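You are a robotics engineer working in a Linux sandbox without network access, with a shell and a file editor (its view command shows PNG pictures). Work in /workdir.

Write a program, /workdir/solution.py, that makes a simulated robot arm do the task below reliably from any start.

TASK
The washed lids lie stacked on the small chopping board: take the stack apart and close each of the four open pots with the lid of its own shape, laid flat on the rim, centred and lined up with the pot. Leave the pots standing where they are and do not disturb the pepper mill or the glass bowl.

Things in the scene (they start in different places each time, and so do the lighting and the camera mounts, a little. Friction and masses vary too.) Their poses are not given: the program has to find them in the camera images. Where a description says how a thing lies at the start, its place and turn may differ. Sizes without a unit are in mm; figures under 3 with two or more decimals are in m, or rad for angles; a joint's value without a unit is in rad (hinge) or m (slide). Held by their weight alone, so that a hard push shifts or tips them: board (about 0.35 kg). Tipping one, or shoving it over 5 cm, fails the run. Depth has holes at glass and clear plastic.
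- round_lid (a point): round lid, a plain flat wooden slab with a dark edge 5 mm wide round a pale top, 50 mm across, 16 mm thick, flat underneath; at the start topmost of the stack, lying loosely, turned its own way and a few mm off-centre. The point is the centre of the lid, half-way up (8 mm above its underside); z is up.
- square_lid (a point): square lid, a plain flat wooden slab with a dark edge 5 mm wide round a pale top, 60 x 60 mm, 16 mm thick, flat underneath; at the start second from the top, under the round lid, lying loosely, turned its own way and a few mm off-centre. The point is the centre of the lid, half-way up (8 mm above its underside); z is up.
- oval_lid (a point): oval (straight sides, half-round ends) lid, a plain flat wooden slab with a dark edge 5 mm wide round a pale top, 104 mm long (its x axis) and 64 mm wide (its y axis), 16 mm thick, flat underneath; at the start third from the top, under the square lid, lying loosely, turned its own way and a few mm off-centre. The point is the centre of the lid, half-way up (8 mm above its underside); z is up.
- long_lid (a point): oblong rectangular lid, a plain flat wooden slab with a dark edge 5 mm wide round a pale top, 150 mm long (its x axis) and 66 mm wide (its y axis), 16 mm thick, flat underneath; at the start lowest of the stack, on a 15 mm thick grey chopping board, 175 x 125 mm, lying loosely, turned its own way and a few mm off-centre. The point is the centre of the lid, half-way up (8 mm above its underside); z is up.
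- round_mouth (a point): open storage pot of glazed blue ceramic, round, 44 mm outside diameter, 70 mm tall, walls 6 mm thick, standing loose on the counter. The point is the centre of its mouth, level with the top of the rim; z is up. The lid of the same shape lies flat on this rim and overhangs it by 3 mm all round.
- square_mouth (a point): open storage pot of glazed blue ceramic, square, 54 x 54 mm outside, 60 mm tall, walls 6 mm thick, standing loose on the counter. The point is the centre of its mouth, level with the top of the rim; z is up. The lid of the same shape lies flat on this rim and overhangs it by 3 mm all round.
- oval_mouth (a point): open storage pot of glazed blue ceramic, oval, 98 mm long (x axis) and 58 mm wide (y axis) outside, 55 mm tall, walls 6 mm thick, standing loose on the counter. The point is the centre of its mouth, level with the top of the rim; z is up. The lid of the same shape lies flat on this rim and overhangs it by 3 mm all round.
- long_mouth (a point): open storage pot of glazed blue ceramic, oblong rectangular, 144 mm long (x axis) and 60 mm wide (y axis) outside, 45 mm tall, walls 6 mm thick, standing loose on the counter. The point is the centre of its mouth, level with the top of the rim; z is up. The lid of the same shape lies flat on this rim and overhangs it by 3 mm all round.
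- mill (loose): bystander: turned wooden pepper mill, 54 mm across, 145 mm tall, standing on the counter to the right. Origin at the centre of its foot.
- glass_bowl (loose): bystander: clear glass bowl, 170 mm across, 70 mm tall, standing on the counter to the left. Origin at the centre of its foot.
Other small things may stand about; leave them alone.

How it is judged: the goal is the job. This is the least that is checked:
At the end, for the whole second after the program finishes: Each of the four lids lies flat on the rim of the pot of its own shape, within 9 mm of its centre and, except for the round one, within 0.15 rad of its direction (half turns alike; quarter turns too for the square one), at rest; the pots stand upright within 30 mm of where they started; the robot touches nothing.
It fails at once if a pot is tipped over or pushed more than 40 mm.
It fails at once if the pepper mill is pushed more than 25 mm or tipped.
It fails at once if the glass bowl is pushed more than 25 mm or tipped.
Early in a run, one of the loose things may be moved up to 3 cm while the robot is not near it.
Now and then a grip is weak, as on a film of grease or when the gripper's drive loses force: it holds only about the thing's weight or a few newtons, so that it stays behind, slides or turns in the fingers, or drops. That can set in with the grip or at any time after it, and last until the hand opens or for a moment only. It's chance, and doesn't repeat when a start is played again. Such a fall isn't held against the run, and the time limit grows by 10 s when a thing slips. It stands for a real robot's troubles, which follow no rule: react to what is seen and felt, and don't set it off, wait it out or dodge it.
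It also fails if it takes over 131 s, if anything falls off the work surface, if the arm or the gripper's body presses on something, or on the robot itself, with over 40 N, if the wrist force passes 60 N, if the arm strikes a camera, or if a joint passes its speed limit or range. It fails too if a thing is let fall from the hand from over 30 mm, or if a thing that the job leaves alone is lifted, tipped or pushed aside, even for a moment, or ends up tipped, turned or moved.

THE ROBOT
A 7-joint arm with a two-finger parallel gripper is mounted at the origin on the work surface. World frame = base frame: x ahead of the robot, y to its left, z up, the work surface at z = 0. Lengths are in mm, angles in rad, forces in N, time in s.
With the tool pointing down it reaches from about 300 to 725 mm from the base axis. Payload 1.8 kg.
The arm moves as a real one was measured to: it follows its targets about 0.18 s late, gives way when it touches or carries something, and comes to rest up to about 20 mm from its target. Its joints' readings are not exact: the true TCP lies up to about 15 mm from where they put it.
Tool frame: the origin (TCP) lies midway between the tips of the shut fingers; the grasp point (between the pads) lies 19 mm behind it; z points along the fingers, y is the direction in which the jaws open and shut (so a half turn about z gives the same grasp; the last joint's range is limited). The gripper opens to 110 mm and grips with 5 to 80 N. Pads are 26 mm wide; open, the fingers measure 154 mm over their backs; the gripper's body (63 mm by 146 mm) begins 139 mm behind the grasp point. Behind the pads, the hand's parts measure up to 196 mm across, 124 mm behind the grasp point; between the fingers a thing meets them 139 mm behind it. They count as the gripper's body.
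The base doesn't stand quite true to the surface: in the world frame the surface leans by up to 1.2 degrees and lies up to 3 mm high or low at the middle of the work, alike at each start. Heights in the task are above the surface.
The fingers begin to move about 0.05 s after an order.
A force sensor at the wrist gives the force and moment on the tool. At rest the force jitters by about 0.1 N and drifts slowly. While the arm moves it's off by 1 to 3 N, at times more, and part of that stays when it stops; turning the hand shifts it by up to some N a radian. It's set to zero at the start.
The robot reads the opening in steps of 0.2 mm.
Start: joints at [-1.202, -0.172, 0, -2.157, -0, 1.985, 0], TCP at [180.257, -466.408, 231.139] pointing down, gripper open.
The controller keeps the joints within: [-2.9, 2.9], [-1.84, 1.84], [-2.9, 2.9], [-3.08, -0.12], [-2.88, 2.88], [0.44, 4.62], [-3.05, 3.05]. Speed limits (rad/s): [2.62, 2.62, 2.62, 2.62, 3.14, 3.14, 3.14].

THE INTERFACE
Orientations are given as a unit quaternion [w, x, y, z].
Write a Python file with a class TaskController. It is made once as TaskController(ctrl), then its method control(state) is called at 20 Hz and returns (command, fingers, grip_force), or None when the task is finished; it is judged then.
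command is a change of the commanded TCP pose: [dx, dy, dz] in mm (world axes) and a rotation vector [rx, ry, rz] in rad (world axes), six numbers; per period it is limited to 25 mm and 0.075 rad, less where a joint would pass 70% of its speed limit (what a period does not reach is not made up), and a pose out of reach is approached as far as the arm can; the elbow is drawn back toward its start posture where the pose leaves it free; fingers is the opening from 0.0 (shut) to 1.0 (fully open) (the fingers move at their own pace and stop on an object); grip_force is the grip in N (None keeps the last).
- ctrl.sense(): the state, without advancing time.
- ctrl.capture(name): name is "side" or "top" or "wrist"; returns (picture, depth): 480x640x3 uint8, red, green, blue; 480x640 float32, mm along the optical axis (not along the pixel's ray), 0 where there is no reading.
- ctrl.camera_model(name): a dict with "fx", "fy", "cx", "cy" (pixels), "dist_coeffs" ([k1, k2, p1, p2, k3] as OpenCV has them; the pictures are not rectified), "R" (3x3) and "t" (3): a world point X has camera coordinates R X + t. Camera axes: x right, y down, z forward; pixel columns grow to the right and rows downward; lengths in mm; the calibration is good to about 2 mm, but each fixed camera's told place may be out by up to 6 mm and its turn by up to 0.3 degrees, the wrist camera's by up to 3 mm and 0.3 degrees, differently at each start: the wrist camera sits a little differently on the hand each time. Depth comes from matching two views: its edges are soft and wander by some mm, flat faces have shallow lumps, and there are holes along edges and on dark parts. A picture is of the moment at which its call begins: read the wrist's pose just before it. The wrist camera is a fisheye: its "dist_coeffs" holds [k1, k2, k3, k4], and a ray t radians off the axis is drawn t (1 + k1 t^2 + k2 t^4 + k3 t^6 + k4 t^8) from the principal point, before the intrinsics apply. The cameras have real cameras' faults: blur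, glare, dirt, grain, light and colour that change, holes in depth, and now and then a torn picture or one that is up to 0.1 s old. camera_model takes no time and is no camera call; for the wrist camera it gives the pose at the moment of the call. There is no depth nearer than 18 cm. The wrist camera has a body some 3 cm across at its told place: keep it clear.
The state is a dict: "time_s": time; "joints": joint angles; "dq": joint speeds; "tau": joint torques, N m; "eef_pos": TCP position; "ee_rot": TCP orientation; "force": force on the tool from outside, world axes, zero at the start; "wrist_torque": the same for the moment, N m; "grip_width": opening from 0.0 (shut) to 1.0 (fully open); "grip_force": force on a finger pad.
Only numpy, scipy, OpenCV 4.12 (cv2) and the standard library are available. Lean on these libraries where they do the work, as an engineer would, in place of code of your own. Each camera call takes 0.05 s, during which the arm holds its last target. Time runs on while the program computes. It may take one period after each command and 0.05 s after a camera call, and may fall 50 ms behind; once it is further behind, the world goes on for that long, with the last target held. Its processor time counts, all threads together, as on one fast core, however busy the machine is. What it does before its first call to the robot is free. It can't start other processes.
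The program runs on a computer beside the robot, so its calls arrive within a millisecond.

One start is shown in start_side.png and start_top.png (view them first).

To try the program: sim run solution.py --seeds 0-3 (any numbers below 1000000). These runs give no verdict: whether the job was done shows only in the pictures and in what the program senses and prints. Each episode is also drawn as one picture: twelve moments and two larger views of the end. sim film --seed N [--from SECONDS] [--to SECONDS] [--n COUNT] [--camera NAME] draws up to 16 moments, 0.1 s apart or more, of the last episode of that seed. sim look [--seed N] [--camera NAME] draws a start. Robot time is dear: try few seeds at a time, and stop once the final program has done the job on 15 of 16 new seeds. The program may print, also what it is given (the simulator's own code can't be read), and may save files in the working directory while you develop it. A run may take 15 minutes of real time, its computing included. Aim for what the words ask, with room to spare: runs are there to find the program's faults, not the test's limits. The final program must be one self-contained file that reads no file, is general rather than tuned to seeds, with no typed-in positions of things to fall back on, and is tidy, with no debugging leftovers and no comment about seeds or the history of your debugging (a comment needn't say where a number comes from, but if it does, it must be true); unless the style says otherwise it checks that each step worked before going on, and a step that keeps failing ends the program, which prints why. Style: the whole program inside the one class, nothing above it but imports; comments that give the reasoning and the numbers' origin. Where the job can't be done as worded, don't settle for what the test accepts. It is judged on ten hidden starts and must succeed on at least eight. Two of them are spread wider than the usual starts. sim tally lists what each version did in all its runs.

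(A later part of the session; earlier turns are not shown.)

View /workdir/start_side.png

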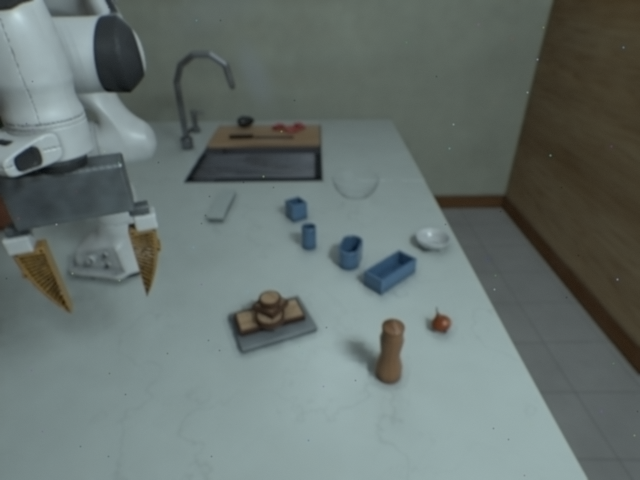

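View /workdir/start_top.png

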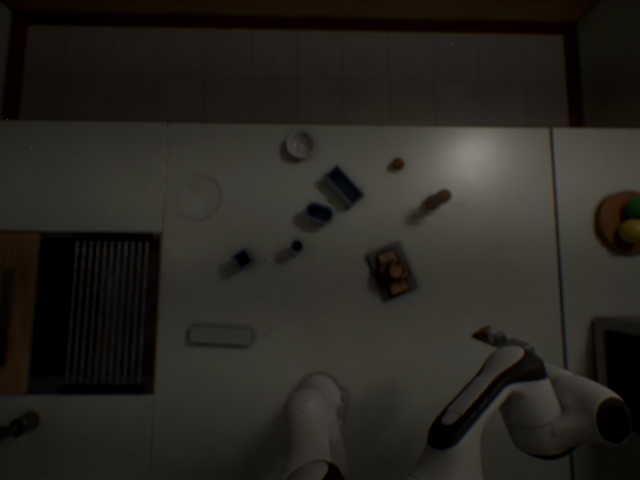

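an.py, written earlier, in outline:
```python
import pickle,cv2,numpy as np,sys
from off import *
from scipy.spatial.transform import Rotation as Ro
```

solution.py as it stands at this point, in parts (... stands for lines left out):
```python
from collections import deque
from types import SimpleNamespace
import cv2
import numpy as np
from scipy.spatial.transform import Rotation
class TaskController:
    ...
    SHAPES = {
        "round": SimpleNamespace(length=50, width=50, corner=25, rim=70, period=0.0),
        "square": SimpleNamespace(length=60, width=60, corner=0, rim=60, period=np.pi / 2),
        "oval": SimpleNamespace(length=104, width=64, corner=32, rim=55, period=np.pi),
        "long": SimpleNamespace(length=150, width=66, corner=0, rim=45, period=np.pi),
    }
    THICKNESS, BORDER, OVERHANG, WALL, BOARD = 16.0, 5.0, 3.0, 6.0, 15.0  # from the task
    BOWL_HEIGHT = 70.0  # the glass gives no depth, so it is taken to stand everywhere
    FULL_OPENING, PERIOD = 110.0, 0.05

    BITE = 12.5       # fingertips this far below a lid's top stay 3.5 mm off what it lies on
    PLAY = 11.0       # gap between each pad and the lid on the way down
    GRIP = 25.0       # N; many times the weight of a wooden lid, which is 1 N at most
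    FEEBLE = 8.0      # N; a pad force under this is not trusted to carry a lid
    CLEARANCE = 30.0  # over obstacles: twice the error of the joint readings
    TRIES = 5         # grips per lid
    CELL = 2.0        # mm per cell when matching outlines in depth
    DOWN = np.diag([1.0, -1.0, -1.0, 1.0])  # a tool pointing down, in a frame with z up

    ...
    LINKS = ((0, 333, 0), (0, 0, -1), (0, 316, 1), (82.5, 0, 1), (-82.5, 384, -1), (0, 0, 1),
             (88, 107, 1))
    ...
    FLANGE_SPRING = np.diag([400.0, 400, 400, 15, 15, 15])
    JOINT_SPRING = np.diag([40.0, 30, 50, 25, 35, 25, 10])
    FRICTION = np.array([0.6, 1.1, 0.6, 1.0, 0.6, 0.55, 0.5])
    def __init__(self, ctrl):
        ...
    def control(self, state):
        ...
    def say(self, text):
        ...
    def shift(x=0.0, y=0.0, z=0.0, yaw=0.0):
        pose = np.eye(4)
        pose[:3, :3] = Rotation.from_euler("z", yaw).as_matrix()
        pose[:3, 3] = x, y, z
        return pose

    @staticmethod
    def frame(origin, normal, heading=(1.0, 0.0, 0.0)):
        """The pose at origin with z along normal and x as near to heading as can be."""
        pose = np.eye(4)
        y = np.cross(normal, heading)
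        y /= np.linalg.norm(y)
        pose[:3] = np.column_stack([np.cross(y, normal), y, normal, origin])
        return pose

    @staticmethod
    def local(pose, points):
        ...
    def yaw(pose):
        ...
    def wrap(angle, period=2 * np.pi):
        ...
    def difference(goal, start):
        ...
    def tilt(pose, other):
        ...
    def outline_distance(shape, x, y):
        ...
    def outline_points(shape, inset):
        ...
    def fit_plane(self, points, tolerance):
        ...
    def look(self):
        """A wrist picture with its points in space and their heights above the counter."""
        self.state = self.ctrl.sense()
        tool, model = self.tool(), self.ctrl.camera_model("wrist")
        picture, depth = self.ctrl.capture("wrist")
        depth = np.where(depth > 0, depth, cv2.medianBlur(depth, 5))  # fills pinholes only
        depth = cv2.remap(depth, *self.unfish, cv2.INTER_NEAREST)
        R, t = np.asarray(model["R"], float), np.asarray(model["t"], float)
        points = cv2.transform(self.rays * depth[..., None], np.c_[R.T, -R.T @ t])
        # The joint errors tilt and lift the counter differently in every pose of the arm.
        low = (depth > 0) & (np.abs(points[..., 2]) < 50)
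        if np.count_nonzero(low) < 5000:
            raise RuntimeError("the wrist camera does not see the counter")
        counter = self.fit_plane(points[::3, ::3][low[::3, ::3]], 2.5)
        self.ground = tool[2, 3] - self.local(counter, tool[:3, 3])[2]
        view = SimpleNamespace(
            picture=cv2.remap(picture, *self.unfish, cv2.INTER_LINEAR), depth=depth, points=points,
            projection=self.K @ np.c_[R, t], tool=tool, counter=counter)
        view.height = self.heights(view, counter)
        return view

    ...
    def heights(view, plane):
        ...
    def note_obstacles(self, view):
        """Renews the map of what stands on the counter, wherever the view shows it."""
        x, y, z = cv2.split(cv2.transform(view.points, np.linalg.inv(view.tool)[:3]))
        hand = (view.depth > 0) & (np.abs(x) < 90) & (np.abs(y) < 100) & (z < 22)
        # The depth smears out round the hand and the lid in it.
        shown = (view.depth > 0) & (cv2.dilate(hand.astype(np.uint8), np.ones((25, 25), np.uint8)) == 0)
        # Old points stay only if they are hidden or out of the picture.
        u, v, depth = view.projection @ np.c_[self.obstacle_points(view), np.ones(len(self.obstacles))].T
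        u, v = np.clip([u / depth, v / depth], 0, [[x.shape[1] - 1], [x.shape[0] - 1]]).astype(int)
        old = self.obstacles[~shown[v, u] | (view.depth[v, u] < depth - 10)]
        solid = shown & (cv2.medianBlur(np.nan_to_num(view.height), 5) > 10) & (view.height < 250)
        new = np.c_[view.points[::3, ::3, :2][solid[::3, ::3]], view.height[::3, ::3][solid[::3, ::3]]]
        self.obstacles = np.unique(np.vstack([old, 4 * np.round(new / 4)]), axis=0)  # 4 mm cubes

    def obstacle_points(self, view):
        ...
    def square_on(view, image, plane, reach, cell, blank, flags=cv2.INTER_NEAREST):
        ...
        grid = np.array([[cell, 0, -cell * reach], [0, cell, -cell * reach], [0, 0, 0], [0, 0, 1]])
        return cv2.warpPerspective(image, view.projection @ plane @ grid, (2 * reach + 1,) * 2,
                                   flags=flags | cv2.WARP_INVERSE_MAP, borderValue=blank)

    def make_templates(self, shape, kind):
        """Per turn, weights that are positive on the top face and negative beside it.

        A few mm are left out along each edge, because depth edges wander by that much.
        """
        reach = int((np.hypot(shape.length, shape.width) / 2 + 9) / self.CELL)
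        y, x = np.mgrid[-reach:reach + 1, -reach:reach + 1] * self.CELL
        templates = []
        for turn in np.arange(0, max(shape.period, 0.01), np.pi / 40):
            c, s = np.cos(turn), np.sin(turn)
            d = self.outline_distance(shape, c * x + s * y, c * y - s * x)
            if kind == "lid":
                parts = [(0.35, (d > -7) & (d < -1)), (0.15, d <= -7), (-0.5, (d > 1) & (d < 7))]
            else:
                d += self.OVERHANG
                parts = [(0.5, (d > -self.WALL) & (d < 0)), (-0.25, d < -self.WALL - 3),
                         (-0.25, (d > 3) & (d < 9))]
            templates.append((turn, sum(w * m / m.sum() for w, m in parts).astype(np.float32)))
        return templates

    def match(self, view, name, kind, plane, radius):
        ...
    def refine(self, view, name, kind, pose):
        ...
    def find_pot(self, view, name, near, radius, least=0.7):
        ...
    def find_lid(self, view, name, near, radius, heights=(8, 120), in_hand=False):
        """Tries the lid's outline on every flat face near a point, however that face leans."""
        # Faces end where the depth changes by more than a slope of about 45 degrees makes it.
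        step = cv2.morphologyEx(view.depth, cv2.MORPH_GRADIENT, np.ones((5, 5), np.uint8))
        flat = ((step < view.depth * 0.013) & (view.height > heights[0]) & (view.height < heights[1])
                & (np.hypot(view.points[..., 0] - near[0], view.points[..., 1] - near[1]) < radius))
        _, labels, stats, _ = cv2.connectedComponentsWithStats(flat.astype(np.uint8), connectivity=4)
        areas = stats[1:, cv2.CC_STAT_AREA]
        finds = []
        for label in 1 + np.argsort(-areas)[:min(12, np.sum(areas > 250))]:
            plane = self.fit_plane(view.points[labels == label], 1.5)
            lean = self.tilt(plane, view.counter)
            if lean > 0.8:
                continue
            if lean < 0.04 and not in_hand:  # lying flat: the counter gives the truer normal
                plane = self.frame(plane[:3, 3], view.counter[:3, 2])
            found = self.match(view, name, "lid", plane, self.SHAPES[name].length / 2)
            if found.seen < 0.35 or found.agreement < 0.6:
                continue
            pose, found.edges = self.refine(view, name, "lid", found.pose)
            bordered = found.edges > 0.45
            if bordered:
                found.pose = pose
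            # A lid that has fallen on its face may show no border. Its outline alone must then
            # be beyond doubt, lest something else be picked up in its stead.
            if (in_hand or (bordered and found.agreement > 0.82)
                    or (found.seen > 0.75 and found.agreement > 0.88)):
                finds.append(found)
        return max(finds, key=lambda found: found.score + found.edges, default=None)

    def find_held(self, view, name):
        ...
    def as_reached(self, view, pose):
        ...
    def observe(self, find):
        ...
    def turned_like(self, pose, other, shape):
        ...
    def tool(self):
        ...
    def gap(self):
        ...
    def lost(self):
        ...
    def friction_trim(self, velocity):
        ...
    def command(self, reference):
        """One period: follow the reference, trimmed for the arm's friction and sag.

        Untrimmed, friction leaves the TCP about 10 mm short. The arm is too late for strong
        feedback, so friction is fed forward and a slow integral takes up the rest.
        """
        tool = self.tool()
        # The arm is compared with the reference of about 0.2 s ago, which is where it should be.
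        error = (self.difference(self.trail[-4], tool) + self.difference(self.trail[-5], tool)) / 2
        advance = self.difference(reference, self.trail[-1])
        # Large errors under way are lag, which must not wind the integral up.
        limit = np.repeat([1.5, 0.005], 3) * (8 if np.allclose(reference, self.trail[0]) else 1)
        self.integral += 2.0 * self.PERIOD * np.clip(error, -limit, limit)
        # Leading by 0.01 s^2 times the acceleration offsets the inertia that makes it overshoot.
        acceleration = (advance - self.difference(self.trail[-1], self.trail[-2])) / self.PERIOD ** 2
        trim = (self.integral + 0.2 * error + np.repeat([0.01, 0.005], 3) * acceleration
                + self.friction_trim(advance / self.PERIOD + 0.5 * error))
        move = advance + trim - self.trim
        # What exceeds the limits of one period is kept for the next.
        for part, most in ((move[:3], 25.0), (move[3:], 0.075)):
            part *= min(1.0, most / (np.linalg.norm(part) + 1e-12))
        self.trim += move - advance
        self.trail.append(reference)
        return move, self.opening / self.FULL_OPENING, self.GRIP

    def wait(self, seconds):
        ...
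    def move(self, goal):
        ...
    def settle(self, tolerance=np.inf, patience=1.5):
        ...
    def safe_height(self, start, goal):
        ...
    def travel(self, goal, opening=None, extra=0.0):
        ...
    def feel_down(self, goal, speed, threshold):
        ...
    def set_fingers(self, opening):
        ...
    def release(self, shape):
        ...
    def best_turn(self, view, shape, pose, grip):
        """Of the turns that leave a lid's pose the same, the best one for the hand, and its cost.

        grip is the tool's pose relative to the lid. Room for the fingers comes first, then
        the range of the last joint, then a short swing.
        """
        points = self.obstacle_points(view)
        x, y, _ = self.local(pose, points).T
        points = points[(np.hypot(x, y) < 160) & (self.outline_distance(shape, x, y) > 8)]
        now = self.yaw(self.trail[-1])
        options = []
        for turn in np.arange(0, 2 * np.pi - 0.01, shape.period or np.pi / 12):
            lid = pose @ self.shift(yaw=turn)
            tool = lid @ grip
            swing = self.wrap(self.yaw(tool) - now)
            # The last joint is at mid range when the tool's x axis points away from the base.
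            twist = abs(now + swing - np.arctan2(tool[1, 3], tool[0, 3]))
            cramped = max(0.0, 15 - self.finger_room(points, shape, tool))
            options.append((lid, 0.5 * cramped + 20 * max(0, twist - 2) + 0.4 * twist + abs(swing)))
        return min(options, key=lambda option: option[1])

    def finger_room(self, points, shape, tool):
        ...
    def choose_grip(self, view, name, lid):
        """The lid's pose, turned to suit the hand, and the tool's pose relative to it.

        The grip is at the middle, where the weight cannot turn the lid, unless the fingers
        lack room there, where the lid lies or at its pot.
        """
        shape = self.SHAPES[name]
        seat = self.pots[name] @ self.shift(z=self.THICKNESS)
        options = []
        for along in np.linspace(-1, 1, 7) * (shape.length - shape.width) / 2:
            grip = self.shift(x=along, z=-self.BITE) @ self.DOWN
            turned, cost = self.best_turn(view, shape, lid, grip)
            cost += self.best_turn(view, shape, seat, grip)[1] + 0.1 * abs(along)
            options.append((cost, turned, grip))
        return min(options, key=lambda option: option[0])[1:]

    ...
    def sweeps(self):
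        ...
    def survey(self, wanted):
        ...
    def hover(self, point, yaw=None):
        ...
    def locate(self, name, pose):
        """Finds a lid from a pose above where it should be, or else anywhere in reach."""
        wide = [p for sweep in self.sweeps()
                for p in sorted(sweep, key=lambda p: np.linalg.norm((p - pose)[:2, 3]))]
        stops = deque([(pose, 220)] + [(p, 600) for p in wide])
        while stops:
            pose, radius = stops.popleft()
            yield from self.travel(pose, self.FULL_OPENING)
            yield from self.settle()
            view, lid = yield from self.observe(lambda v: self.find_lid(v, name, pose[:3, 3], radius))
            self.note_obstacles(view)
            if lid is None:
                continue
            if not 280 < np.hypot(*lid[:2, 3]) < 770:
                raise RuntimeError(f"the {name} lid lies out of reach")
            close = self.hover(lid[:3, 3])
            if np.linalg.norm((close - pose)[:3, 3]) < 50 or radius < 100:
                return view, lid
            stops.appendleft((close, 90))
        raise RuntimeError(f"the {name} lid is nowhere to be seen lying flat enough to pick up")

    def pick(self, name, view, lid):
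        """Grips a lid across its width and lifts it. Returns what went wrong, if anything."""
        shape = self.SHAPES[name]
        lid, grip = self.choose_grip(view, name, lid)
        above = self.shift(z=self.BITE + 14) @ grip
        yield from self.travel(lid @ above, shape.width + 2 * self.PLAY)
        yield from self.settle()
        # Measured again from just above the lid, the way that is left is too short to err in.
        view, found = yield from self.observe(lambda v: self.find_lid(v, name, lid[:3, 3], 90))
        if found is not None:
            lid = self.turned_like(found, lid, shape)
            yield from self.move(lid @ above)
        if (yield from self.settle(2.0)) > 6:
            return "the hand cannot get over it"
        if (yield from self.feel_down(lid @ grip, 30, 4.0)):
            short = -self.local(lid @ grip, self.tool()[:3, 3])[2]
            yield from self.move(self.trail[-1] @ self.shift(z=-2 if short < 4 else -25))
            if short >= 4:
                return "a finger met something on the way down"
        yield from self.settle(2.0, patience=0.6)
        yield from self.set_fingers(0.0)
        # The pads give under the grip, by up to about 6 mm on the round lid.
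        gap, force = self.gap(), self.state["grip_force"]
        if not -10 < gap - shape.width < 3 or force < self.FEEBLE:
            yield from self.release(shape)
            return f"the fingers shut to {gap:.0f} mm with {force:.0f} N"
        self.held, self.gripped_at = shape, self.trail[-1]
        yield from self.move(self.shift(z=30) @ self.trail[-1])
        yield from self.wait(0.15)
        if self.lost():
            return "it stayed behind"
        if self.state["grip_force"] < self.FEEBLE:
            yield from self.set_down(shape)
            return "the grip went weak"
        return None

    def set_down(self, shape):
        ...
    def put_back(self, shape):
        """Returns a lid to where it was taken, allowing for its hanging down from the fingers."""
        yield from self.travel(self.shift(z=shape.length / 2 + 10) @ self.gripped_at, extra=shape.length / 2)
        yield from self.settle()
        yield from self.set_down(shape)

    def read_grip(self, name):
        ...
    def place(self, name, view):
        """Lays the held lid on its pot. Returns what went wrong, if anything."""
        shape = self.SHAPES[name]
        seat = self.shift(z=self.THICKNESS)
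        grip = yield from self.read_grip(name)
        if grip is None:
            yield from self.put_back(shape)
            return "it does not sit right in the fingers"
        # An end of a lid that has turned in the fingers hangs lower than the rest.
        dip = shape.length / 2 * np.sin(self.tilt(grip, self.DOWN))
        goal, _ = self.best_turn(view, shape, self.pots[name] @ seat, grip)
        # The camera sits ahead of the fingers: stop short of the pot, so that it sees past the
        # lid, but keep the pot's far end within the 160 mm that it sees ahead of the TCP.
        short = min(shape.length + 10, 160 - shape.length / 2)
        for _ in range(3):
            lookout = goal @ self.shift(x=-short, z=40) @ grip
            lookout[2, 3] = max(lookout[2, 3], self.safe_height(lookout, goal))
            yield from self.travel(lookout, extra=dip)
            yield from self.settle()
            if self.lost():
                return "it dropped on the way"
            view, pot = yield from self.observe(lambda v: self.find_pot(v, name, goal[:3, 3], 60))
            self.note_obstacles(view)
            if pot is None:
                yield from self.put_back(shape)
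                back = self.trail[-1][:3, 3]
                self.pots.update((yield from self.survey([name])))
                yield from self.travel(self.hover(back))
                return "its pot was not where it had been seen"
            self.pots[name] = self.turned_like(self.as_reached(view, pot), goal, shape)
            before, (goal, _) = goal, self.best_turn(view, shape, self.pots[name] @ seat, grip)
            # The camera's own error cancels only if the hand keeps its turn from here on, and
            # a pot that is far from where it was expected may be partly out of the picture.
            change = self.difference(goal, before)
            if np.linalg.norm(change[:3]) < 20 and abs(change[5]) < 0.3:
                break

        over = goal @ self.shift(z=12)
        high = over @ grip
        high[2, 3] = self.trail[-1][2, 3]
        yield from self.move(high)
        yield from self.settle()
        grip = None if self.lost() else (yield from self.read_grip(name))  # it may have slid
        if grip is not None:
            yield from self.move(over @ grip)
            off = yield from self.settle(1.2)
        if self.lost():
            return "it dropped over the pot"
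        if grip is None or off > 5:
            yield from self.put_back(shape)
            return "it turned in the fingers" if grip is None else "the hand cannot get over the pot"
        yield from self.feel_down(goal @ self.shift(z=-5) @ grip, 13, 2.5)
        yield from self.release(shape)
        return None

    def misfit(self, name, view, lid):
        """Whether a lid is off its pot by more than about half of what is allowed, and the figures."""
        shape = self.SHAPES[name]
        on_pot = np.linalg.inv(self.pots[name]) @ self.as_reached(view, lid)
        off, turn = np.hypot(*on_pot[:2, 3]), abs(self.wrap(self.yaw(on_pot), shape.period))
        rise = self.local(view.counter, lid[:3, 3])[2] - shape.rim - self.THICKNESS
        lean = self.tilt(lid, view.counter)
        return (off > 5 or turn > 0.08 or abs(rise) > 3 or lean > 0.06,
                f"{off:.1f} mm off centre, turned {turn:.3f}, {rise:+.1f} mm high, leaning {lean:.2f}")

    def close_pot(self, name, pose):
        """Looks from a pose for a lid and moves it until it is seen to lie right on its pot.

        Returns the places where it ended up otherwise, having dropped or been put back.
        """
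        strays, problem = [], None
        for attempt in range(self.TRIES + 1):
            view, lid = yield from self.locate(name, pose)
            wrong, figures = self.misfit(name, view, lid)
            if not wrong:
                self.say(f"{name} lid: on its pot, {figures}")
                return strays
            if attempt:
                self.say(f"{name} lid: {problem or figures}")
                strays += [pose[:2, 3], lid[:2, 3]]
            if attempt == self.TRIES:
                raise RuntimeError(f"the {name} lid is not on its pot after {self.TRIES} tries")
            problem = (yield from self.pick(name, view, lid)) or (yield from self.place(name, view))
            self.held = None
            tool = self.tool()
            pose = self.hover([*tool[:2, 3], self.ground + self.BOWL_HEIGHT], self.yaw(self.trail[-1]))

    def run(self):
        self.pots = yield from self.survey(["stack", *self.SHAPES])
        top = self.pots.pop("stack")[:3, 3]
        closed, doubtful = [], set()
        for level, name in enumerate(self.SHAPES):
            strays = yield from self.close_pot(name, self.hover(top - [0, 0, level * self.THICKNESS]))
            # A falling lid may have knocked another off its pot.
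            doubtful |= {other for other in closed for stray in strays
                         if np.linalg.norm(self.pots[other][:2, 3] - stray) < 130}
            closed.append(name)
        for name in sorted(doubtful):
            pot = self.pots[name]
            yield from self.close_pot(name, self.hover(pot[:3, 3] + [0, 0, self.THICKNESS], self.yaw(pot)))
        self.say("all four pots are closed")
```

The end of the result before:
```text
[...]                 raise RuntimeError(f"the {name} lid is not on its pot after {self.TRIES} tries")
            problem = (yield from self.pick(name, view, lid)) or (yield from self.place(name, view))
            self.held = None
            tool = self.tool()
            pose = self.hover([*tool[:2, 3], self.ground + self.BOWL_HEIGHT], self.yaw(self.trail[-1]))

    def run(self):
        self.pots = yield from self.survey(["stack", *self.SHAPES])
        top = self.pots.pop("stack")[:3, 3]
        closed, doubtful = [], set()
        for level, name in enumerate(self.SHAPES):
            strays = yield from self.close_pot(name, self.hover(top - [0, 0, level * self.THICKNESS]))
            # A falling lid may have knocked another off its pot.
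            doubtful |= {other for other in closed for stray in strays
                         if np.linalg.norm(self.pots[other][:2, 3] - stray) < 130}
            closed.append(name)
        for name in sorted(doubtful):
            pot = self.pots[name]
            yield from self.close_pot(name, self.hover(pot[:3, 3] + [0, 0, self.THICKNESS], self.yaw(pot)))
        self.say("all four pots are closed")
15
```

```bash
cd /workdir; python3 - <<'E'
s=open('solution.py').read()
def rep(a,b):
    global s
    assert s.count(a)==1,a;s=s.replace(a,b)
rep('''    def frame(origin, normal, heading=(1.0, 0.0, 0.0)):
        """The pose at origin with z along normal and x as near to heading as can be."""
        pose = np.eye(4)
        y = np.cross(normal, heading)
''','''    def frame(origin, normal):
        """The pose at origin with z along normal and x as near to the world's x as can be."""
        pose = np.eye(4)
        y = np.cross(normal, (1.0, 0.0, 0.0))
''')
rep("which is 1 N at most","about 1 N for the longest")
rep("    FULL_OPENING, PERIOD = 110.0, 0.05\n","    FULL_OPENING, PERIOD = 110.0, 0.05  # of the gripper, mm; of the control loop, s\n")
rep("A few mm are left out along each edge, because depth edges wander by that much.","A narrow band beside each edge is left out, because depth edges wander.")
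i=s.index('        self.state = self.ctrl.sense()\n        tool, model');j=s.index("        counter = self.fit_plane(points[::3")
s=s[:i]+'''        for _ in range(3):
            self.state = self.ctrl.sense()
            tool, model = self.tool(), self.ctrl.camera_model("wrist")
            picture, depth = self.ctrl.capture("wrist")
            depth = np.where(depth > 0, depth, cv2.medianBlur(depth, 5))  # fills pinholes only
            depth = cv2.remap(depth, *self.unfish, cv2.INTER_NEAREST)
            R, t = np.asarray(model["R"], float), np.asarray(model["t"], float)
            points = cv2.transform(self.rays * depth[..., None], np.c_[R.T, -R.T @ t])
            low = (depth > 0) & (np.abs(points[..., 2]) < 50)
            if np.count_nonzero(low) > 5000:
                break
        else:
            raise RuntimeError("the wrist camera does not see the counter")
        # The joint errors tilt and lift the counter differently in every pose of the arm.
'''+s[j:]
rep('''        shown = (view.depth > 0) & (cv2.dilate(hand.astype(np.uint8), np.ones((25, 25), np.uint8)) == 0)
''','''        hand = cv2.dilate(hand.astype(np.uint8), np.ones((25, 25), np.uint8))
        shown = (view.depth > 0) & (hand == 0)
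''')
rep('''        u, v, depth = view.projection @ np.c_[self.obstacle_points(view), np.ones(len(self.obstacles))].T
''','''        points = self.obstacle_points(view)
        u, v, depth = view.projection @ np.c_[points, np.ones(len(points))].T
''')
rep('''        new = np.c_[view.points[::3, ::3, :2][solid[::3, ::3]], view.height[::3, ::3][solid[::3, ::3]]]
''','''        new = np.dstack([view.points[::3, ::3, :2], view.height[::3, ::3]])[solid[::3, ::3]]
''')
rep('''        yield from self.travel(self.shift(z=shape.length / 2 + 10) @ self.gripped_at, extra=shape.length / 2)
''','''        hang = shape.length / 2
        yield from self.travel(self.shift(z=hang + 10) @ self.gripped_at, extra=hang)
''')
rep("    TRIES = 5 ","    BORDER_SEEN = 0.45  # edge strength; a pale top gives about 0.7, an underside about 0.1\n    TRIES = 5 ")
rep("found.edges > 0.45","found.edges > self.BORDER_SEEN")
rep('''                self.say(f"{name} lid: on its pot, {figures}")
''','''                # Either face closes the pot; this hand cannot turn over a lid that has flipped.
                face_up = self.refine(view, name, "lid", lid)[1] > self.BORDER_SEEN
                self.say(f"{name} lid: on its pot{'' if face_up else ' FACE DOWN'}, {figures}")
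''')
rep("# Either face closes the pot; this hand cannot turn over a lid that has flipped.","# Either face closes the pot, so a lid that flipped in a fall is only reported.")
rep('''            tool = self.tool()
            pose = self.hover([*tool[:2, 3], self.ground + self.BOWL_HEIGHT], self.yaw(self.trail[-1]))
''','''            below = [*self.tool()[:2, 3], self.ground + self.BOWL_HEIGHT]
            pose = self.hover(below, self.yaw(self.trail[-1]))
''')
rep('''            pot = self.pots[name]
            yield from self.close_pot(name, self.hover(pot[:3, 3] + [0, 0, self.THICKNESS], self.yaw(pot)))
''','''            seat = self.pots[name] @ self.shift(z=self.THICKNESS)
            yield from self.close_pot(name, self.hover(seat[:3, 3], self.yaw(seat)))
''')
rep('''        yield from self.feel_down(goal @ self.shift(z=-5) @ grip, 13, 2.5)
''','''        # Aim 5 mm too low, slowly enough for 2.5 N to stand out from the force sensor's noise.
        # A lid that slides up in a weak grip gives no such force, but is seated all the same.
        yield from self.feel_down(goal @ self.shift(z=-5) @ grip, 13, 2.5)
''')
rep('''            short = -self.local(lid @ grip''','''            # Near the end, that is the surface under the lid, and the grip will do.
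            short = -self.local(lid @ grip''')
rep('''        """Whether a lid is off its pot by more than about half of what is allowed, and the figures."""''','''        """Whether a lid is off its pot by over about half the 9 mm and 0.15 rad, and by how much."""''')
rep('''            if not 280 < np.hypot(*lid[:2, 3]) < 770:
''','''            if not 280 < np.hypot(*lid[:2, 3]) < 770:  # a little beyond the stated reach
''')
import re
a=s.index("    BITE =");b=s.index("    DOWN =")
s=s[:a]+''.join('    %-20s# %s\n'%tuple(x.strip() for x in l.split('#',1)) for l in s[a:b].splitlines())+s[b:]
open('solution.py','w').write(s)
E
awk '{print length}' solution.py | sort -n | tail -3; sed -n 30,46p solution.py
cat > mv.py <<'E'
from an import *
for f in sorted(glob.glob('d/r*.pk')):
    n=f[3:7]
    if n in('1972',):continue
    D,c,t=load(n);R={}
    for i,x in enumerate(D['views']):
        for k,nm,g,a in x['f']:
            if g and g['agreement']>.6 and (k=='pot' or (nm=='round' and i<4)): R.setdefault((k,nm),[]).append((round(x['st']['time_s']),g['pose'][:2,3]))
    for k,L in R.items():
        if np.linalg.norm(L[0][1]-L[-1][1])>17: print(n,k,[(a,b.round().tolist()) for a,b in L])
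c.x=D['views'][5];v=t.look();t.note_obstacles(v);t.note_obstacles(v);print(t.obstacles.shape)
E
python3 mv.py
```

```bash
cd /workdir; sim run solution.py --seeds 1000-1007
```

```text
102
102
103
    THICKNESS, BORDER, OVERHANG, WALL, BOARD = 16.0, 5.0, 3.0, 6.0, 15.0  # from the task
    BOWL_HEIGHT = 70.0  # the glass gives no depth, so it is taken to stand everywhere
    FULL_OPENING, PERIOD = 110.0, 0.05  # of the gripper, mm; of the control loop, s

    BITE = 12.5         # fingertips this far below a lid's top stay 3.5 mm off what it lies on
    PLAY = 11.0         # gap between each pad and the lid on the way down
    GRIP = 25.0         # N; many times the weight of a wooden lid, about 1 N for the longest
    FEEBLE = 8.0        # N; a pad force under this is not trusted to carry a lid
    CLEARANCE = 30.0    # over obstacles: twice the error of the joint readings
    BORDER_SEEN = 0.45  # edge strength; a pale top gives about 0.7, an underside about 0.1
    TRIES = 5           # grips per lid
    CELL = 2.0          # mm per cell when matching outlines in depth
    DOWN = np.diag([1.0, -1.0, -1.0, 1.0])  # a tool pointing down, in a frame with z up

    # The arm's links up to the flange (modified Denavit-Hartenberg: a, d, quarter turns of
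    # alpha). They are a Franka arm's and reproduce the reported TCP from the reported joints.
    LINKS = ((0, 333, 0), (0, 0, -1), (0, 316, 1), (82.5, 0, 1), (-82.5, 384, -1), (0, 0, 1),
(1954, 3)
```

```text
seed 1000: ran (72.38 s, 2.73 s of it while the program computed)
  peaks (forces smoothed over 0.04 s; joint_speed as a share of its limit): {'wrist_N': 3.41, 'joint_speed': 0.39}
  printed:
    [ 21.4 s] round lid: on its pot, 1.8 mm off centre, turned 0.000, +0.3 mm high, leaning 0.00
    [ 36.8 s] square lid: on its pot, 1.5 mm off centre, turned 0.000, +0.3 mm high, leaning 0.00
    [ 52.6 s] oval lid: on its pot, 0.4 mm off centre, turned 0.007, +0.2 mm high, leaning 0.00
    [ 70.9 s] long lid: on its pot, 0.9 mm off centre, turned 0.000, +0.3 mm high, leaning 0.00
    [ 70.9 s] all four pots are closed
seed 1001: ran (71.94 s, 2.49 s of it while the program computed)
  peaks (forces smoothed over 0.04 s; joint_speed as a share of its limit): {'wrist_N': 3.73, 'joint_speed': 0.4}
  printed:
    [ 21.4 s] round lid: on its pot, 1.1 mm off centre, turned 0.000, +0.4 mm high, leaning 0.00
    [ 37.2 s] square lid: on its pot, 0.6 mm off centre, turned 0.004, +0.3 mm high, leaning 0.00
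    [ 53.2 s] oval lid: on its pot, 1.0 mm off centre, turned 0.000, +0.3 mm high, leaning 0.00
    [ 70.5 s] long lid: on its pot, 1.8 mm off centre, turned 0.010, +0.3 mm high, leaning 0.00
    [ 70.5 s] all four pots are closed
seed 1002: ran (76.45 s, 2.15 s of it while the program computed)
  peaks (forces smoothed over 0.04 s; joint_speed as a share of its limit): {'wrist_N': 3.14, 'joint_speed': 0.39}
  printed:
    [ 13.7 s] round lid: it stayed behind
    [ 25.3 s] round lid: on its pot, 0.4 mm off centre, turned 0.000, +0.8 mm high, leaning 0.00
    [ 39.9 s] square lid: on its pot, 2.0 mm off centre, turned 0.000, +0.6 mm high, leaning 0.00
    [ 57.8 s] oval lid: on its pot, 1.7 mm off centre, turned 0.007, +0.6 mm high, leaning 0.00
    [ 75.0 s] long lid: on its pot, 0.9 mm off centre, turned 0.000, +0.5 mm high, leaning 0.00
    [ 75.0 s] all four pots are closed
seed 1003: ran (77.17 s, 2.42 s of it while the program computed)
  peaks (forces smoothed over 0.04 s; joint_speed as a share of its limit): {'wrist_N': 3.36, 'joint_speed': 0.39}
  printed:
    [ 22.5 s] round lid: on its pot, 0.3 mm off centre, turned 0.000, +0.5 mm high, leaning 0.00
    [ 39.2 s] square lid: on its pot, 0.7 mm off centre, turned 0.009, +0.6 mm high, leaning 0.00
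    [ 56.7 s] oval lid: on its pot, 1.3 mm off centre, turned 0.007, +0.5 mm high, leaning 0.00
    [ 75.8 s] long lid: on its pot, 0.9 mm off centre, turned 0.005, +0.4 mm high, leaning 0.00
    [ 75.8 s] all four pots are closed
seed 1004: ran (72.1 s, 2.2 s of it while the program computed)
  peaks (forces smoothed over 0.04 s; joint_speed as a share of its limit): {'wrist_N': 3.24, 'joint_speed': 0.47}
  printed:
    [ 21.2 s] round lid: on its pot, 1.1 mm off centre, turned 0.000, +0.3 mm high, leaning 0.00
    [ 36.3 s] square lid: on its pot, 0.8 mm off centre, turned 0.000, +0.3 mm high, leaning 0.00
    [ 53.4 s] oval lid: on its pot, 0.9 mm off centre, turned 0.014, +0.3 mm high, leaning 0.00
    [ 70.7 s] long lid: on its pot, 0.5 mm off centre, turned 0.009, +0.3 mm high, leaning 0.00
    [ 70.7 s] all four pots are closed
seed 1005: ran (72.53 s, 2.92 s of it while the program computed)
  peaks (forces smoothed over 0.04 s; joint_speed as a share of its limit): {'wrist_N': 3.32, 'joint_speed': 0.39}
  printed:
    [ 21.5 s] round lid: on its pot, 0.8 mm off centre, turned 0.000, +0.2 mm high, leaning 0.00
    [ 37.0 s] square lid: on its pot, 1.1 mm off centre, turned 0.000, +0.1 mm high, leaning 0.00
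    [ 54.5 s] oval lid: on its pot, 1.6 mm off centre, turned 0.008, +0.1 mm high, leaning 0.00
    [ 71.1 s] long lid: on its pot, 1.9 mm off centre, turned 0.005, +0.2 mm high, leaning 0.00
    [ 71.1 s] all four pots are closed
seed 1006: ran (76.16 s, 2.31 s of it while the program computed)
  peaks (forces smoothed over 0.04 s; joint_speed as a share of its limit): {'wrist_N': 2.8, 'joint_speed': 0.41}
  printed:
    [ 22.1 s] round lid: on its pot, 1.6 mm off centre, turned 0.000, -0.1 mm high, leaning 0.00
    [ 37.3 s] square lid: on its pot, 1.3 mm off centre, turned 0.000, -0.0 mm high, leaning 0.00
    [ 56.0 s] oval lid: on its pot, 0.9 mm off centre, turned 0.007, -0.0 mm high, leaning 0.00
    [ 74.7 s] long lid: on its pot, 1.8 mm off centre, turned 0.000, +0.0 mm high, leaning 0.00
    [ 74.7 s] all four pots are closed
seed 1007: ran (77.01 s, 2.51 s of it while the program computed)
  peaks (forces smoothed over 0.04 s; joint_speed as a share of its limit): {'wrist_N': 3.42, 'joint_speed': 0.46}
  printed:
    [ 20.8 s] round lid: on its pot, 0.5 mm off centre, turned 0.000, +0.7 mm high, leaning 0.00
    [ 36.5 s] square lid: on its pot, 0.6 mm off centre, turned 0.012, +0.6 mm high, leaning 0.00
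    [ 55.3 s] oval lid: on its pot, 1.6 mm off centre, turned 0.000, +0.6 mm high, leaning 0.00
    [ 75.6 s] long lid: on its pot, 0.6 mm off centre, turned 0.005, +0.5 mm high, leaning 0.00
    [ 75.6 s] all four pots are closed
seed 1000 drawn, picture: /workdir/pics/film_25_1000.png
seed 1001 drawn, picture: /workdir/pics/film_25_1001.png
seed 1002 drawn, picture: /workdir/pics/film_25_1002.png
seed 1003 drawn, picture: /workdir/pics/film_25_1003.png
seed 1004 drawn, picture: /workdir/pics/film_25_1004.png
seed 1005 drawn, picture: /workdir/pics/film_25_1005.png
seed 1006 drawn, picture: /workdir/pics/film_25_1006.png
seed 1007 drawn, picture: /workdir/pics/film_25_1007.png
8 run
```

```bash
cd /workdir; cat > mvd.py <<'E'

class TaskController(TaskController):
    def survey(s,w):
        R=yield from super().survey(w)
        for n,P in R.items():
            d=P[:3,0]*np.sign(P[:2,0]@P[:2,3]);P[:3,3]-=30*d if n!='square' else 30*P[:3,1]
        return R
E
cat solution.py hook.py mvd.py > devmove.py; sim run devmove.py --seeds 4; sim run solution.py --seeds 1008-1015
```

```bash
cd /workdir; python3 -c "
import cv2,numpy as np,glob
I=[]
for k in range(1000,1016):
    f=cv2.imread(glob.glob('pics/film_*_%d.png'%k)[-1])
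    i=np.hstack([cv2.resize(f[450+60:450+210,900+70:900+260],(380,300),interpolation=cv2.INTER_CUBIC),cv2.resize(f[60:210,70:260],(380,300),interpolation=cv2.INTER_CUBIC)][::-1]).astype('f4');i=np.clip(i*140/np.median(i),0,255).astype('u1');cv2.putText(i,str(k),(3,290),0,.6,(0,0,255),2);I.append(i)
for n,o in (('a',0),('b',8)): cv2.imwrite(n+'.png',np.vstack([np.hstack(I[k:k+2]) for k in range(o,o+8,2)]))"
```

View /workdir/a.png

View /workdir/b.png

```text
seed 4: ran (87.38 s, 2.78 s of it while the program computed)
  peaks (forces smoothed over 0.04 s; joint_speed as a share of its limit): {'wrist_N': 3.16, 'joint_speed': 0.38}
  printed:
    [ 21.9 s] round lid: on its pot, 0.8 mm off centre, turned 0.000, +0.2 mm high, leaning 0.00
    [ 39.7 s] square lid: on its pot, 1.0 mm off centre, turned 0.012, +0.2 mm high, leaning 0.00
    [ 59.9 s] oval lid: on its pot, 1.5 mm off centre, turned 0.002, +0.2 mm high, leaning 0.00
    [ 70.4 s] long lid: it stayed behind
    [ 85.8 s] long lid: on its pot, 1.7 mm off centre, turned 0.005, +0.2 mm high, leaning 0.00
    [ 85.8 s] all four pots are closed
    log 1266 -[-0.3, 0.0, -1.7] T[0.4, -0.2, -4.9] room 347 F25 | -[-0.2, -0.0, -2.0] T[0.4, -0.7, -5.4] room inf F25 | -[0.4, -0.7, -1.5] T[0.2, 0.6, -4.4] room 11 F25 | -[-1.3, -1.1, -1.3] -[-0.9, -1.0, -1.5] T[0.6, 0.9, -5.1] room 92 F25 |
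seed 4 drawn, picture: /workdir/pics/film_26_4.png
1 run
seed 1008: ran (74.65 s, 2.05 s of it while the program computed)
  peaks (forces smoothed over 0.04 s; joint_speed as a share of its limit): {'wrist_N': 3.49, 'joint_speed': 0.35}
  printed:
    [ 22.2 s] round lid: on its pot, 1.2 mm off centre, turned 0.000, +0.2 mm high, leaning 0.00
    [ 37.3 s] square lid: on its pot, 1.2 mm off centre, turned 0.000, +0.2 mm high, leaning 0.00
    [ 54.8 s] oval lid: on its pot, 0.6 mm off centre, turned 0.007, +0.2 mm high, leaning 0.00
    [ 73.2 s] long lid: on its pot, 2.4 mm off centre, turned 0.005, +0.2 mm high, leaning 0.00
    [ 73.2 s] all four pots are closed
seed 1009: ran (79.42 s, 3.72 s of it while the program computed)
  peaks (forces smoothed over 0.04 s; joint_speed as a share of its limit): {'wrist_N': 3.26, 'joint_speed': 0.38}
  printed:
    [ 21.6 s] round lid: on its pot, 1.2 mm off centre, turned 0.000, -0.1 mm high, leaning 0.00
    [ 37.3 s] square lid: on its pot, 1.1 mm off centre, turned 0.000, -0.0 mm high, leaning 0.00
    [ 47.8 s] oval lid: it stayed behind
    [ 60.5 s] oval lid: on its pot, 0.8 mm off centre, turned 0.014, -0.1 mm high, leaning 0.00
    [ 78.0 s] long lid: on its pot, 1.2 mm off centre, turned 0.001, -0.1 mm high, leaning 0.00
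    [ 78.0 s] all four pots are closed
seed 1010: ran (70.8 s, 2.4 s of it while the program computed)
  peaks (forces smoothed over 0.04 s; joint_speed as a share of its limit): {'wrist_N': 3.33, 'joint_speed': 0.4}
  printed:
    [ 20.9 s] round lid: on its pot, 1.0 mm off centre, turned 0.000, +0.1 mm high, leaning 0.00
    [ 36.5 s] square lid: on its pot, 1.5 mm off centre, turned 0.000, +0.1 mm high, leaning 0.00
    [ 51.9 s] oval lid: on its pot, 0.5 mm off centre, turned 0.008, +0.0 mm high, leaning 0.00
    [ 69.3 s] long lid: on its pot, 0.6 mm off centre, turned 0.000, +0.1 mm high, leaning 0.00
    [ 69.3 s] all four pots are closed
seed 1011: ran (73.75 s, 2.4 s of it while the program computed)
  peaks (forces smoothed over 0.04 s; joint_speed as a share of its limit): {'wrist_N': 3.02, 'joint_speed': 0.45}
  printed:
    [ 22.2 s] round lid: on its pot, 0.9 mm off centre, turned 0.000, -0.0 mm high, leaning 0.00
    [ 36.7 s] square lid: on its pot, 1.4 mm off centre, turned 0.000, -0.0 mm high, leaning 0.00
    [ 55.0 s] oval lid: on its pot, 0.5 mm off centre, turned 0.007, +0.0 mm high, leaning 0.00
    [ 72.3 s] long lid: on its pot, 2.4 mm off centre, turned 0.000, +0.0 mm high, leaning 0.00
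    [ 72.3 s] all four pots are closed
seed 1012: ran (73.54 s, 2.44 s of it while the program computed)
  peaks (forces smoothed over 0.04 s; joint_speed as a share of its limit): {'wrist_N': 3.33, 'joint_speed': 0.4}
  printed:
    [ 21.3 s] round lid: on its pot, 1.8 mm off centre, turned 0.000, +0.6 mm high, leaning 0.00
    [ 36.8 s] square lid: on its pot, 1.9 mm off centre, turned 0.000, +0.4 mm high, leaning 0.00
    [ 55.0 s] oval lid: on its pot, 0.9 mm off centre, turned 0.007, +0.5 mm high, leaning 0.00
    [ 72.1 s] long lid: on its pot, 2.3 mm off centre, turned 0.000, +0.4 mm high, leaning 0.00
    [ 72.1 s] all four pots are closed
seed 1013: ran (75.09 s, 2.79 s of it while the program computed)
  peaks (forces smoothed over 0.04 s; joint_speed as a share of its limit): {'wrist_N': 3.74, 'joint_speed': 0.39}
  printed:
    [ 22.3 s] round lid: on its pot, 0.8 mm off centre, turned 0.000, +0.5 mm high, leaning 0.00
    [ 40.5 s] square lid: on its pot, 2.0 mm off centre, turned 0.000, +0.5 mm high, leaning 0.00
    [ 57.5 s] oval lid: on its pot, 0.4 mm off centre, turned 0.000, +0.5 mm high, leaning 0.00
    [ 73.6 s] long lid: on its pot, 1.4 mm off centre, turned 0.005, +0.5 mm high, leaning 0.00
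    [ 73.6 s] all four pots are closed
seed 1014: ran (69.04 s, 2.54 s of it while the program computed)
  peaks (forces smoothed over 0.04 s; joint_speed as a share of its limit): {'wrist_N': 3.34, 'joint_speed': 0.35}
  printed:
    [ 20.6 s] round lid: on its pot, 1.1 mm off centre, turned 0.000, +0.3 mm high, leaning 0.00
    [ 35.4 s] square lid: on its pot, 1.4 mm off centre, turned 0.004, +0.2 mm high, leaning 0.00
    [ 50.9 s] oval lid: on its pot, 1.2 mm off centre, turned 0.000, +0.3 mm high, leaning 0.00
    [ 67.5 s] long lid: on its pot, 0.2 mm off centre, turned 0.009, +0.3 mm high, leaning 0.00
    [ 67.5 s] all four pots are closed
seed 1015: ran (77.08 s, 2.53 s of it while the program computed)
  peaks (forces smoothed over 0.04 s; joint_speed as a share of its limit): {'wrist_N': 2.96, 'joint_speed': 0.4}
  printed:
    [ 22.2 s] round lid: on its pot, 0.7 mm off centre, turned 0.000, +0.1 mm high, leaning 0.00
    [ 37.8 s] square lid: on its pot, 1.6 mm off centre, turned 0.000, +0.1 mm high, leaning 0.00
    [ 54.7 s] oval lid: on its pot, 1.3 mm off centre, turned 0.007, +0.1 mm high, leaning 0.00
    [ 75.6 s] long lid: on its pot, 1.7 mm off centre, turned 0.005, +0.2 mm high, leaning 0.00
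    [ 75.6 s] all four pots are closed
seed 1008 drawn, picture: /workdir/pics/film_34_1008.png
seed 1009 drawn, picture: /workdir/pics/film_34_1009.png
seed 1010 drawn, picture: /workdir/pics/film_34_1010.png
seed 1011 drawn, picture: /workdir/pics/film_34_1011.png
seed 1012 drawn, picture: /workdir/pics/film_34_1012.png
seed 1013 drawn, picture: /workdir/pics/film_34_1013.png
seed 1014 drawn, picture: /workdir/pics/film_34_1014.png
seed 1015 drawn, picture: /workdir/pics/film_34_1015.png
8 run
```

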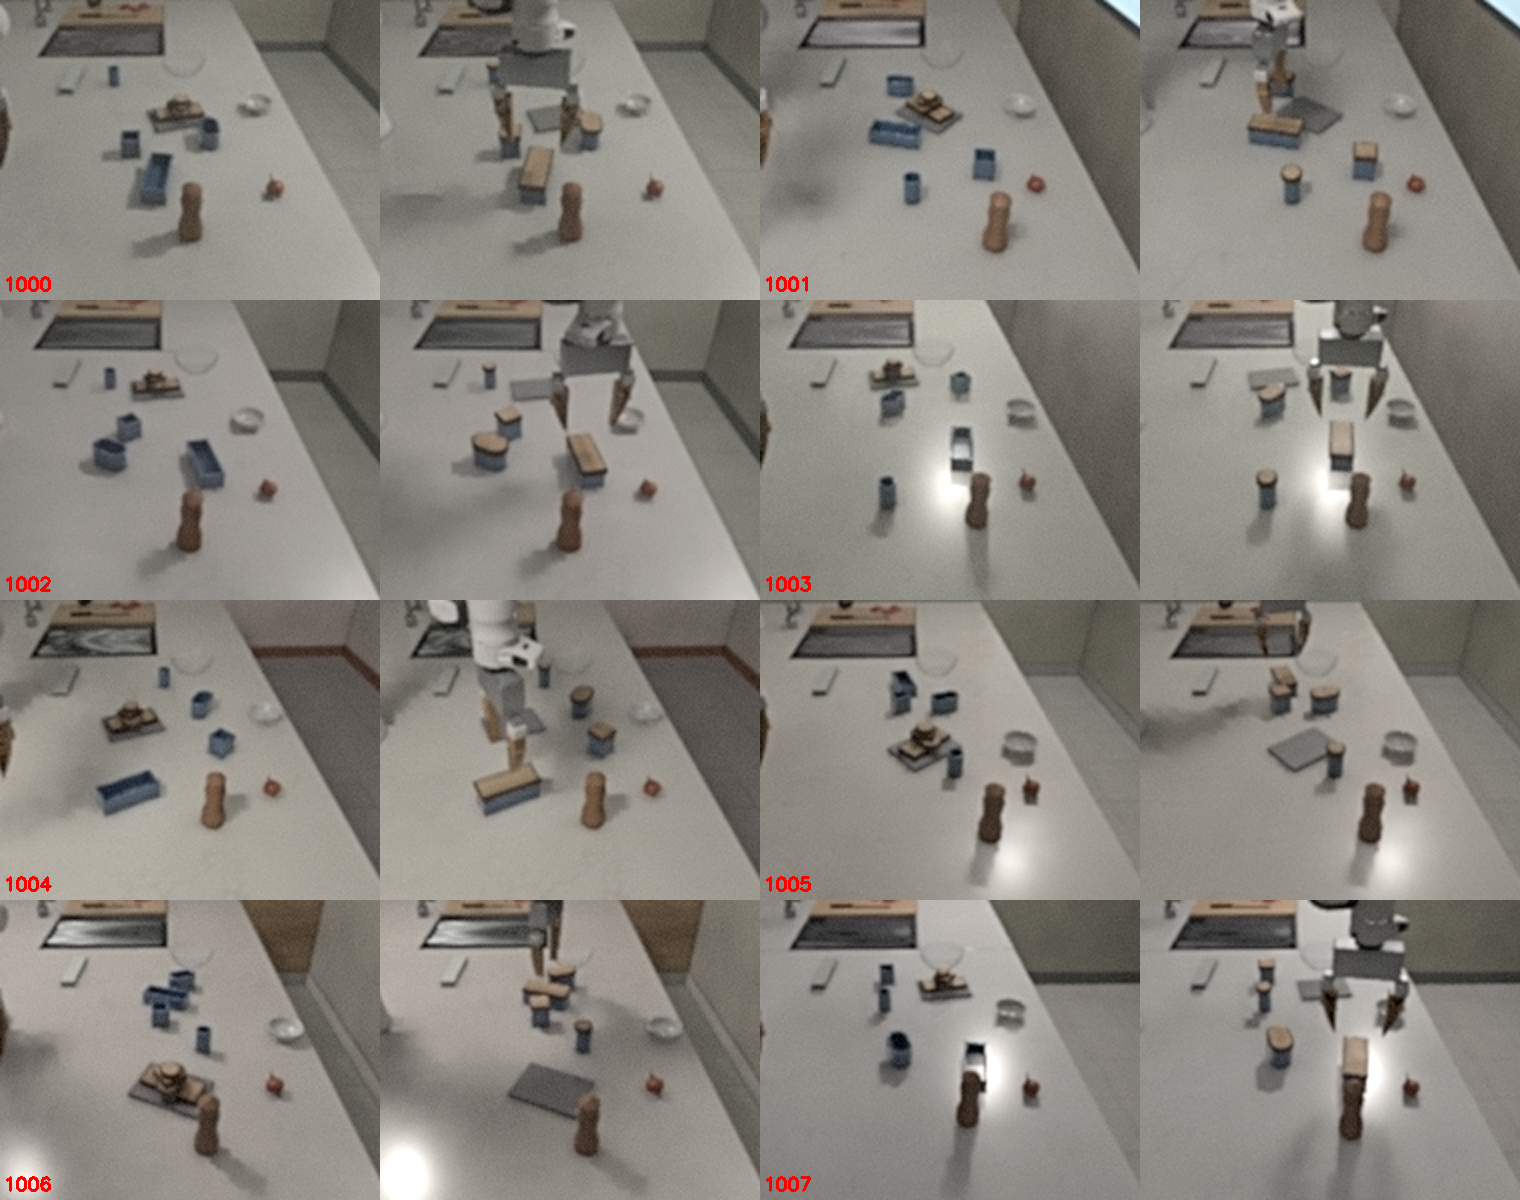

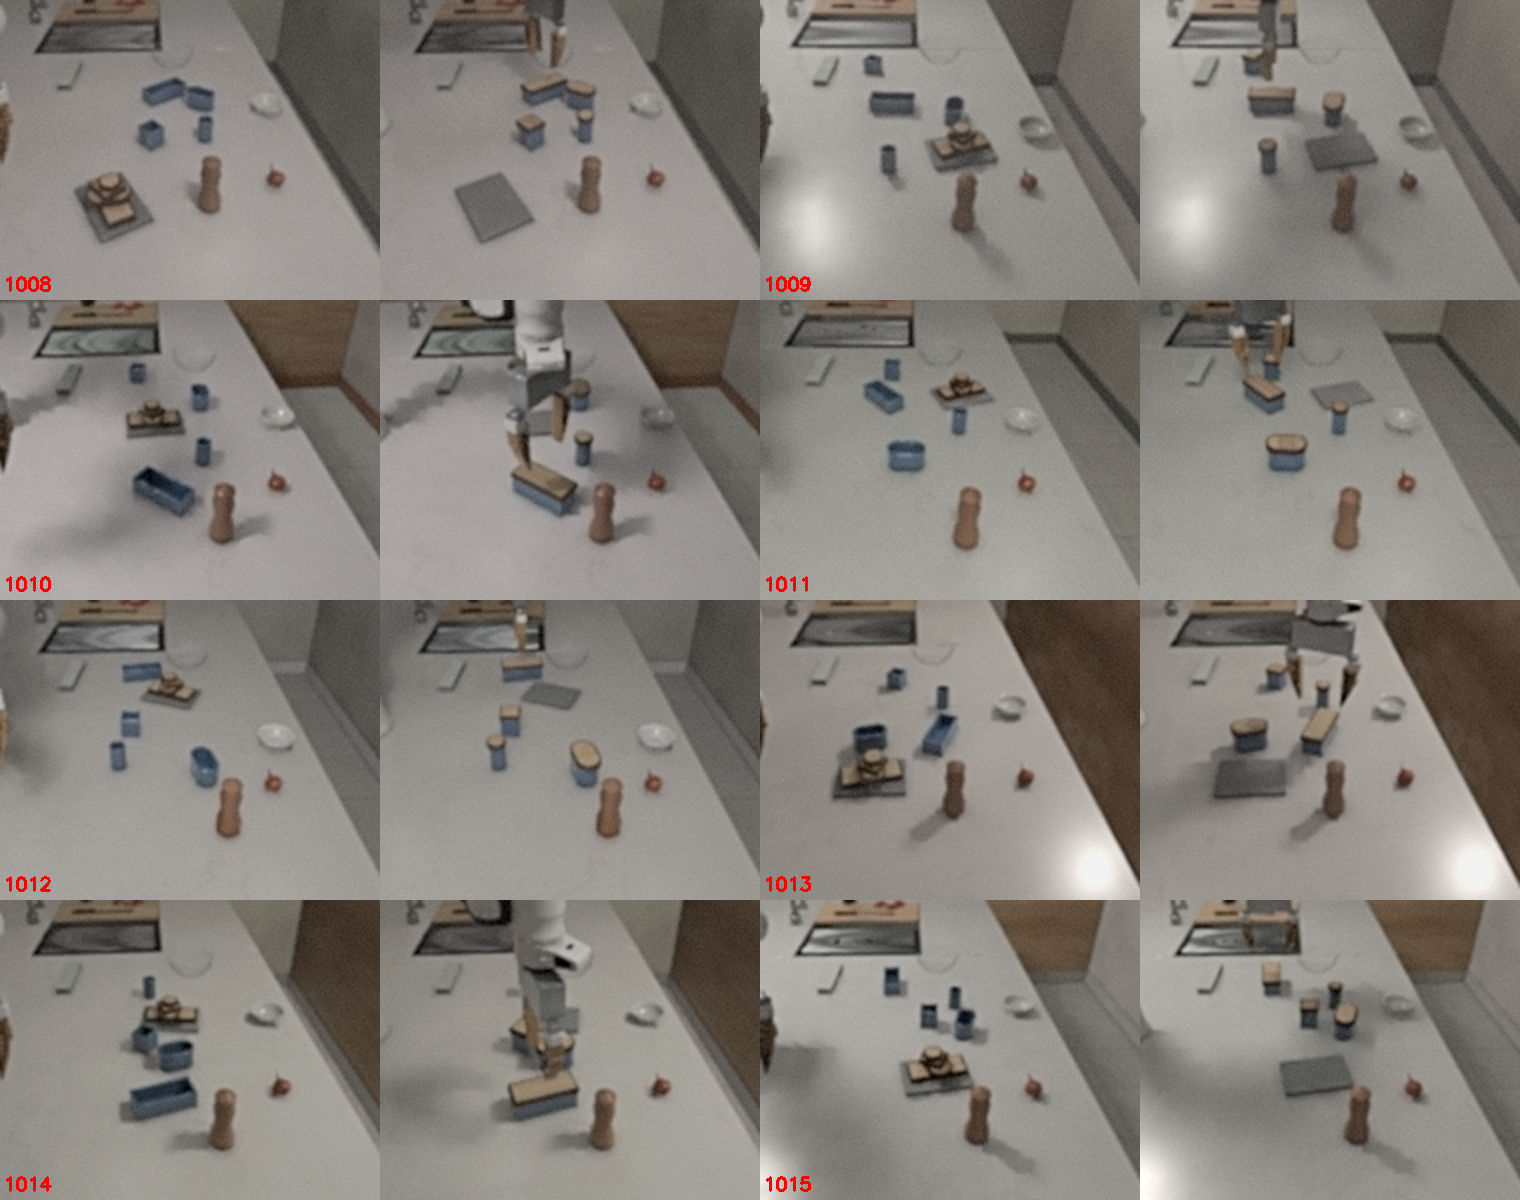

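```bash
cd /workdir; sim tally | tail -25; mkdir -p dev_files; for f in *; do case $f in solution.py|start_*|pics|dev_files) ;; *) mv $f dev_files/;; esac; done; rm -rf dev_files/d dev_files/__pycache__; ls; grep -n -i -E "seed|debug|open\(" solution.py; wc -l solution.py
```

```text
version 1, p0.py: 1 runs, on seeds 0; peak wrist force 3 N, highest fall 0 mm, largest shift of a thing to be left alone 0 mm
version 2, dev.py: 1 runs, on seeds 0; peak wrist force 8 N, highest fall 0 mm, largest shift of a thing to be left alone 1 mm
version 3, dev.py: 1 runs, on seeds 1; peak wrist force 13 N, highest fall 0 mm, largest shift of a thing to be left alone 0 mm
version 4, dev.py: 1 runs, on seeds 1; peak wrist force 3 N, highest fall 0 mm, largest shift of a thing to be left alone 0 mm
version 5, dev.py: 2 runs, on seeds 1,4; peak wrist force 4 N, highest fall 0 mm, largest shift of a thing to be left alone 0 mm
version 6, dev.py: 4 runs, on seeds 26,33,36-37; peak wrist force 4 N, highest fall 0 mm, largest shift of a thing to be left alone 0 mm
version 7, devdrop.py: 2 runs, on seeds 18,20; peak wrist force 3 N, highest fall 81 mm, largest shift of a thing to be left alone 0 mm
version 8, devdrop.py: 3 runs, on seeds 21-22,29; peak wrist force 3 N, highest fall 74 mm, largest shift of a thing to be left alone 0 mm
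version 9, devdrop.py: 2 runs, on seeds 11,16; peak wrist force 4 N, highest fall 64 mm, largest shift of a thing to be left alone 0 mm
version 10, solution.py as it stands: 16 runs, on seeds 1000-1015; peak wrist force 4 N, highest fall 0 mm, largest shift of a thing to be left alone 34 mm
version 11, devmove.py: 1 runs, on seeds 4; peak wrist force 3 N, highest fall 0 mm, largest shift of a thing to be left alone 0 mm
dev_files
pics
solution.py
start_side.png
start_top.png
811 solution.py
```

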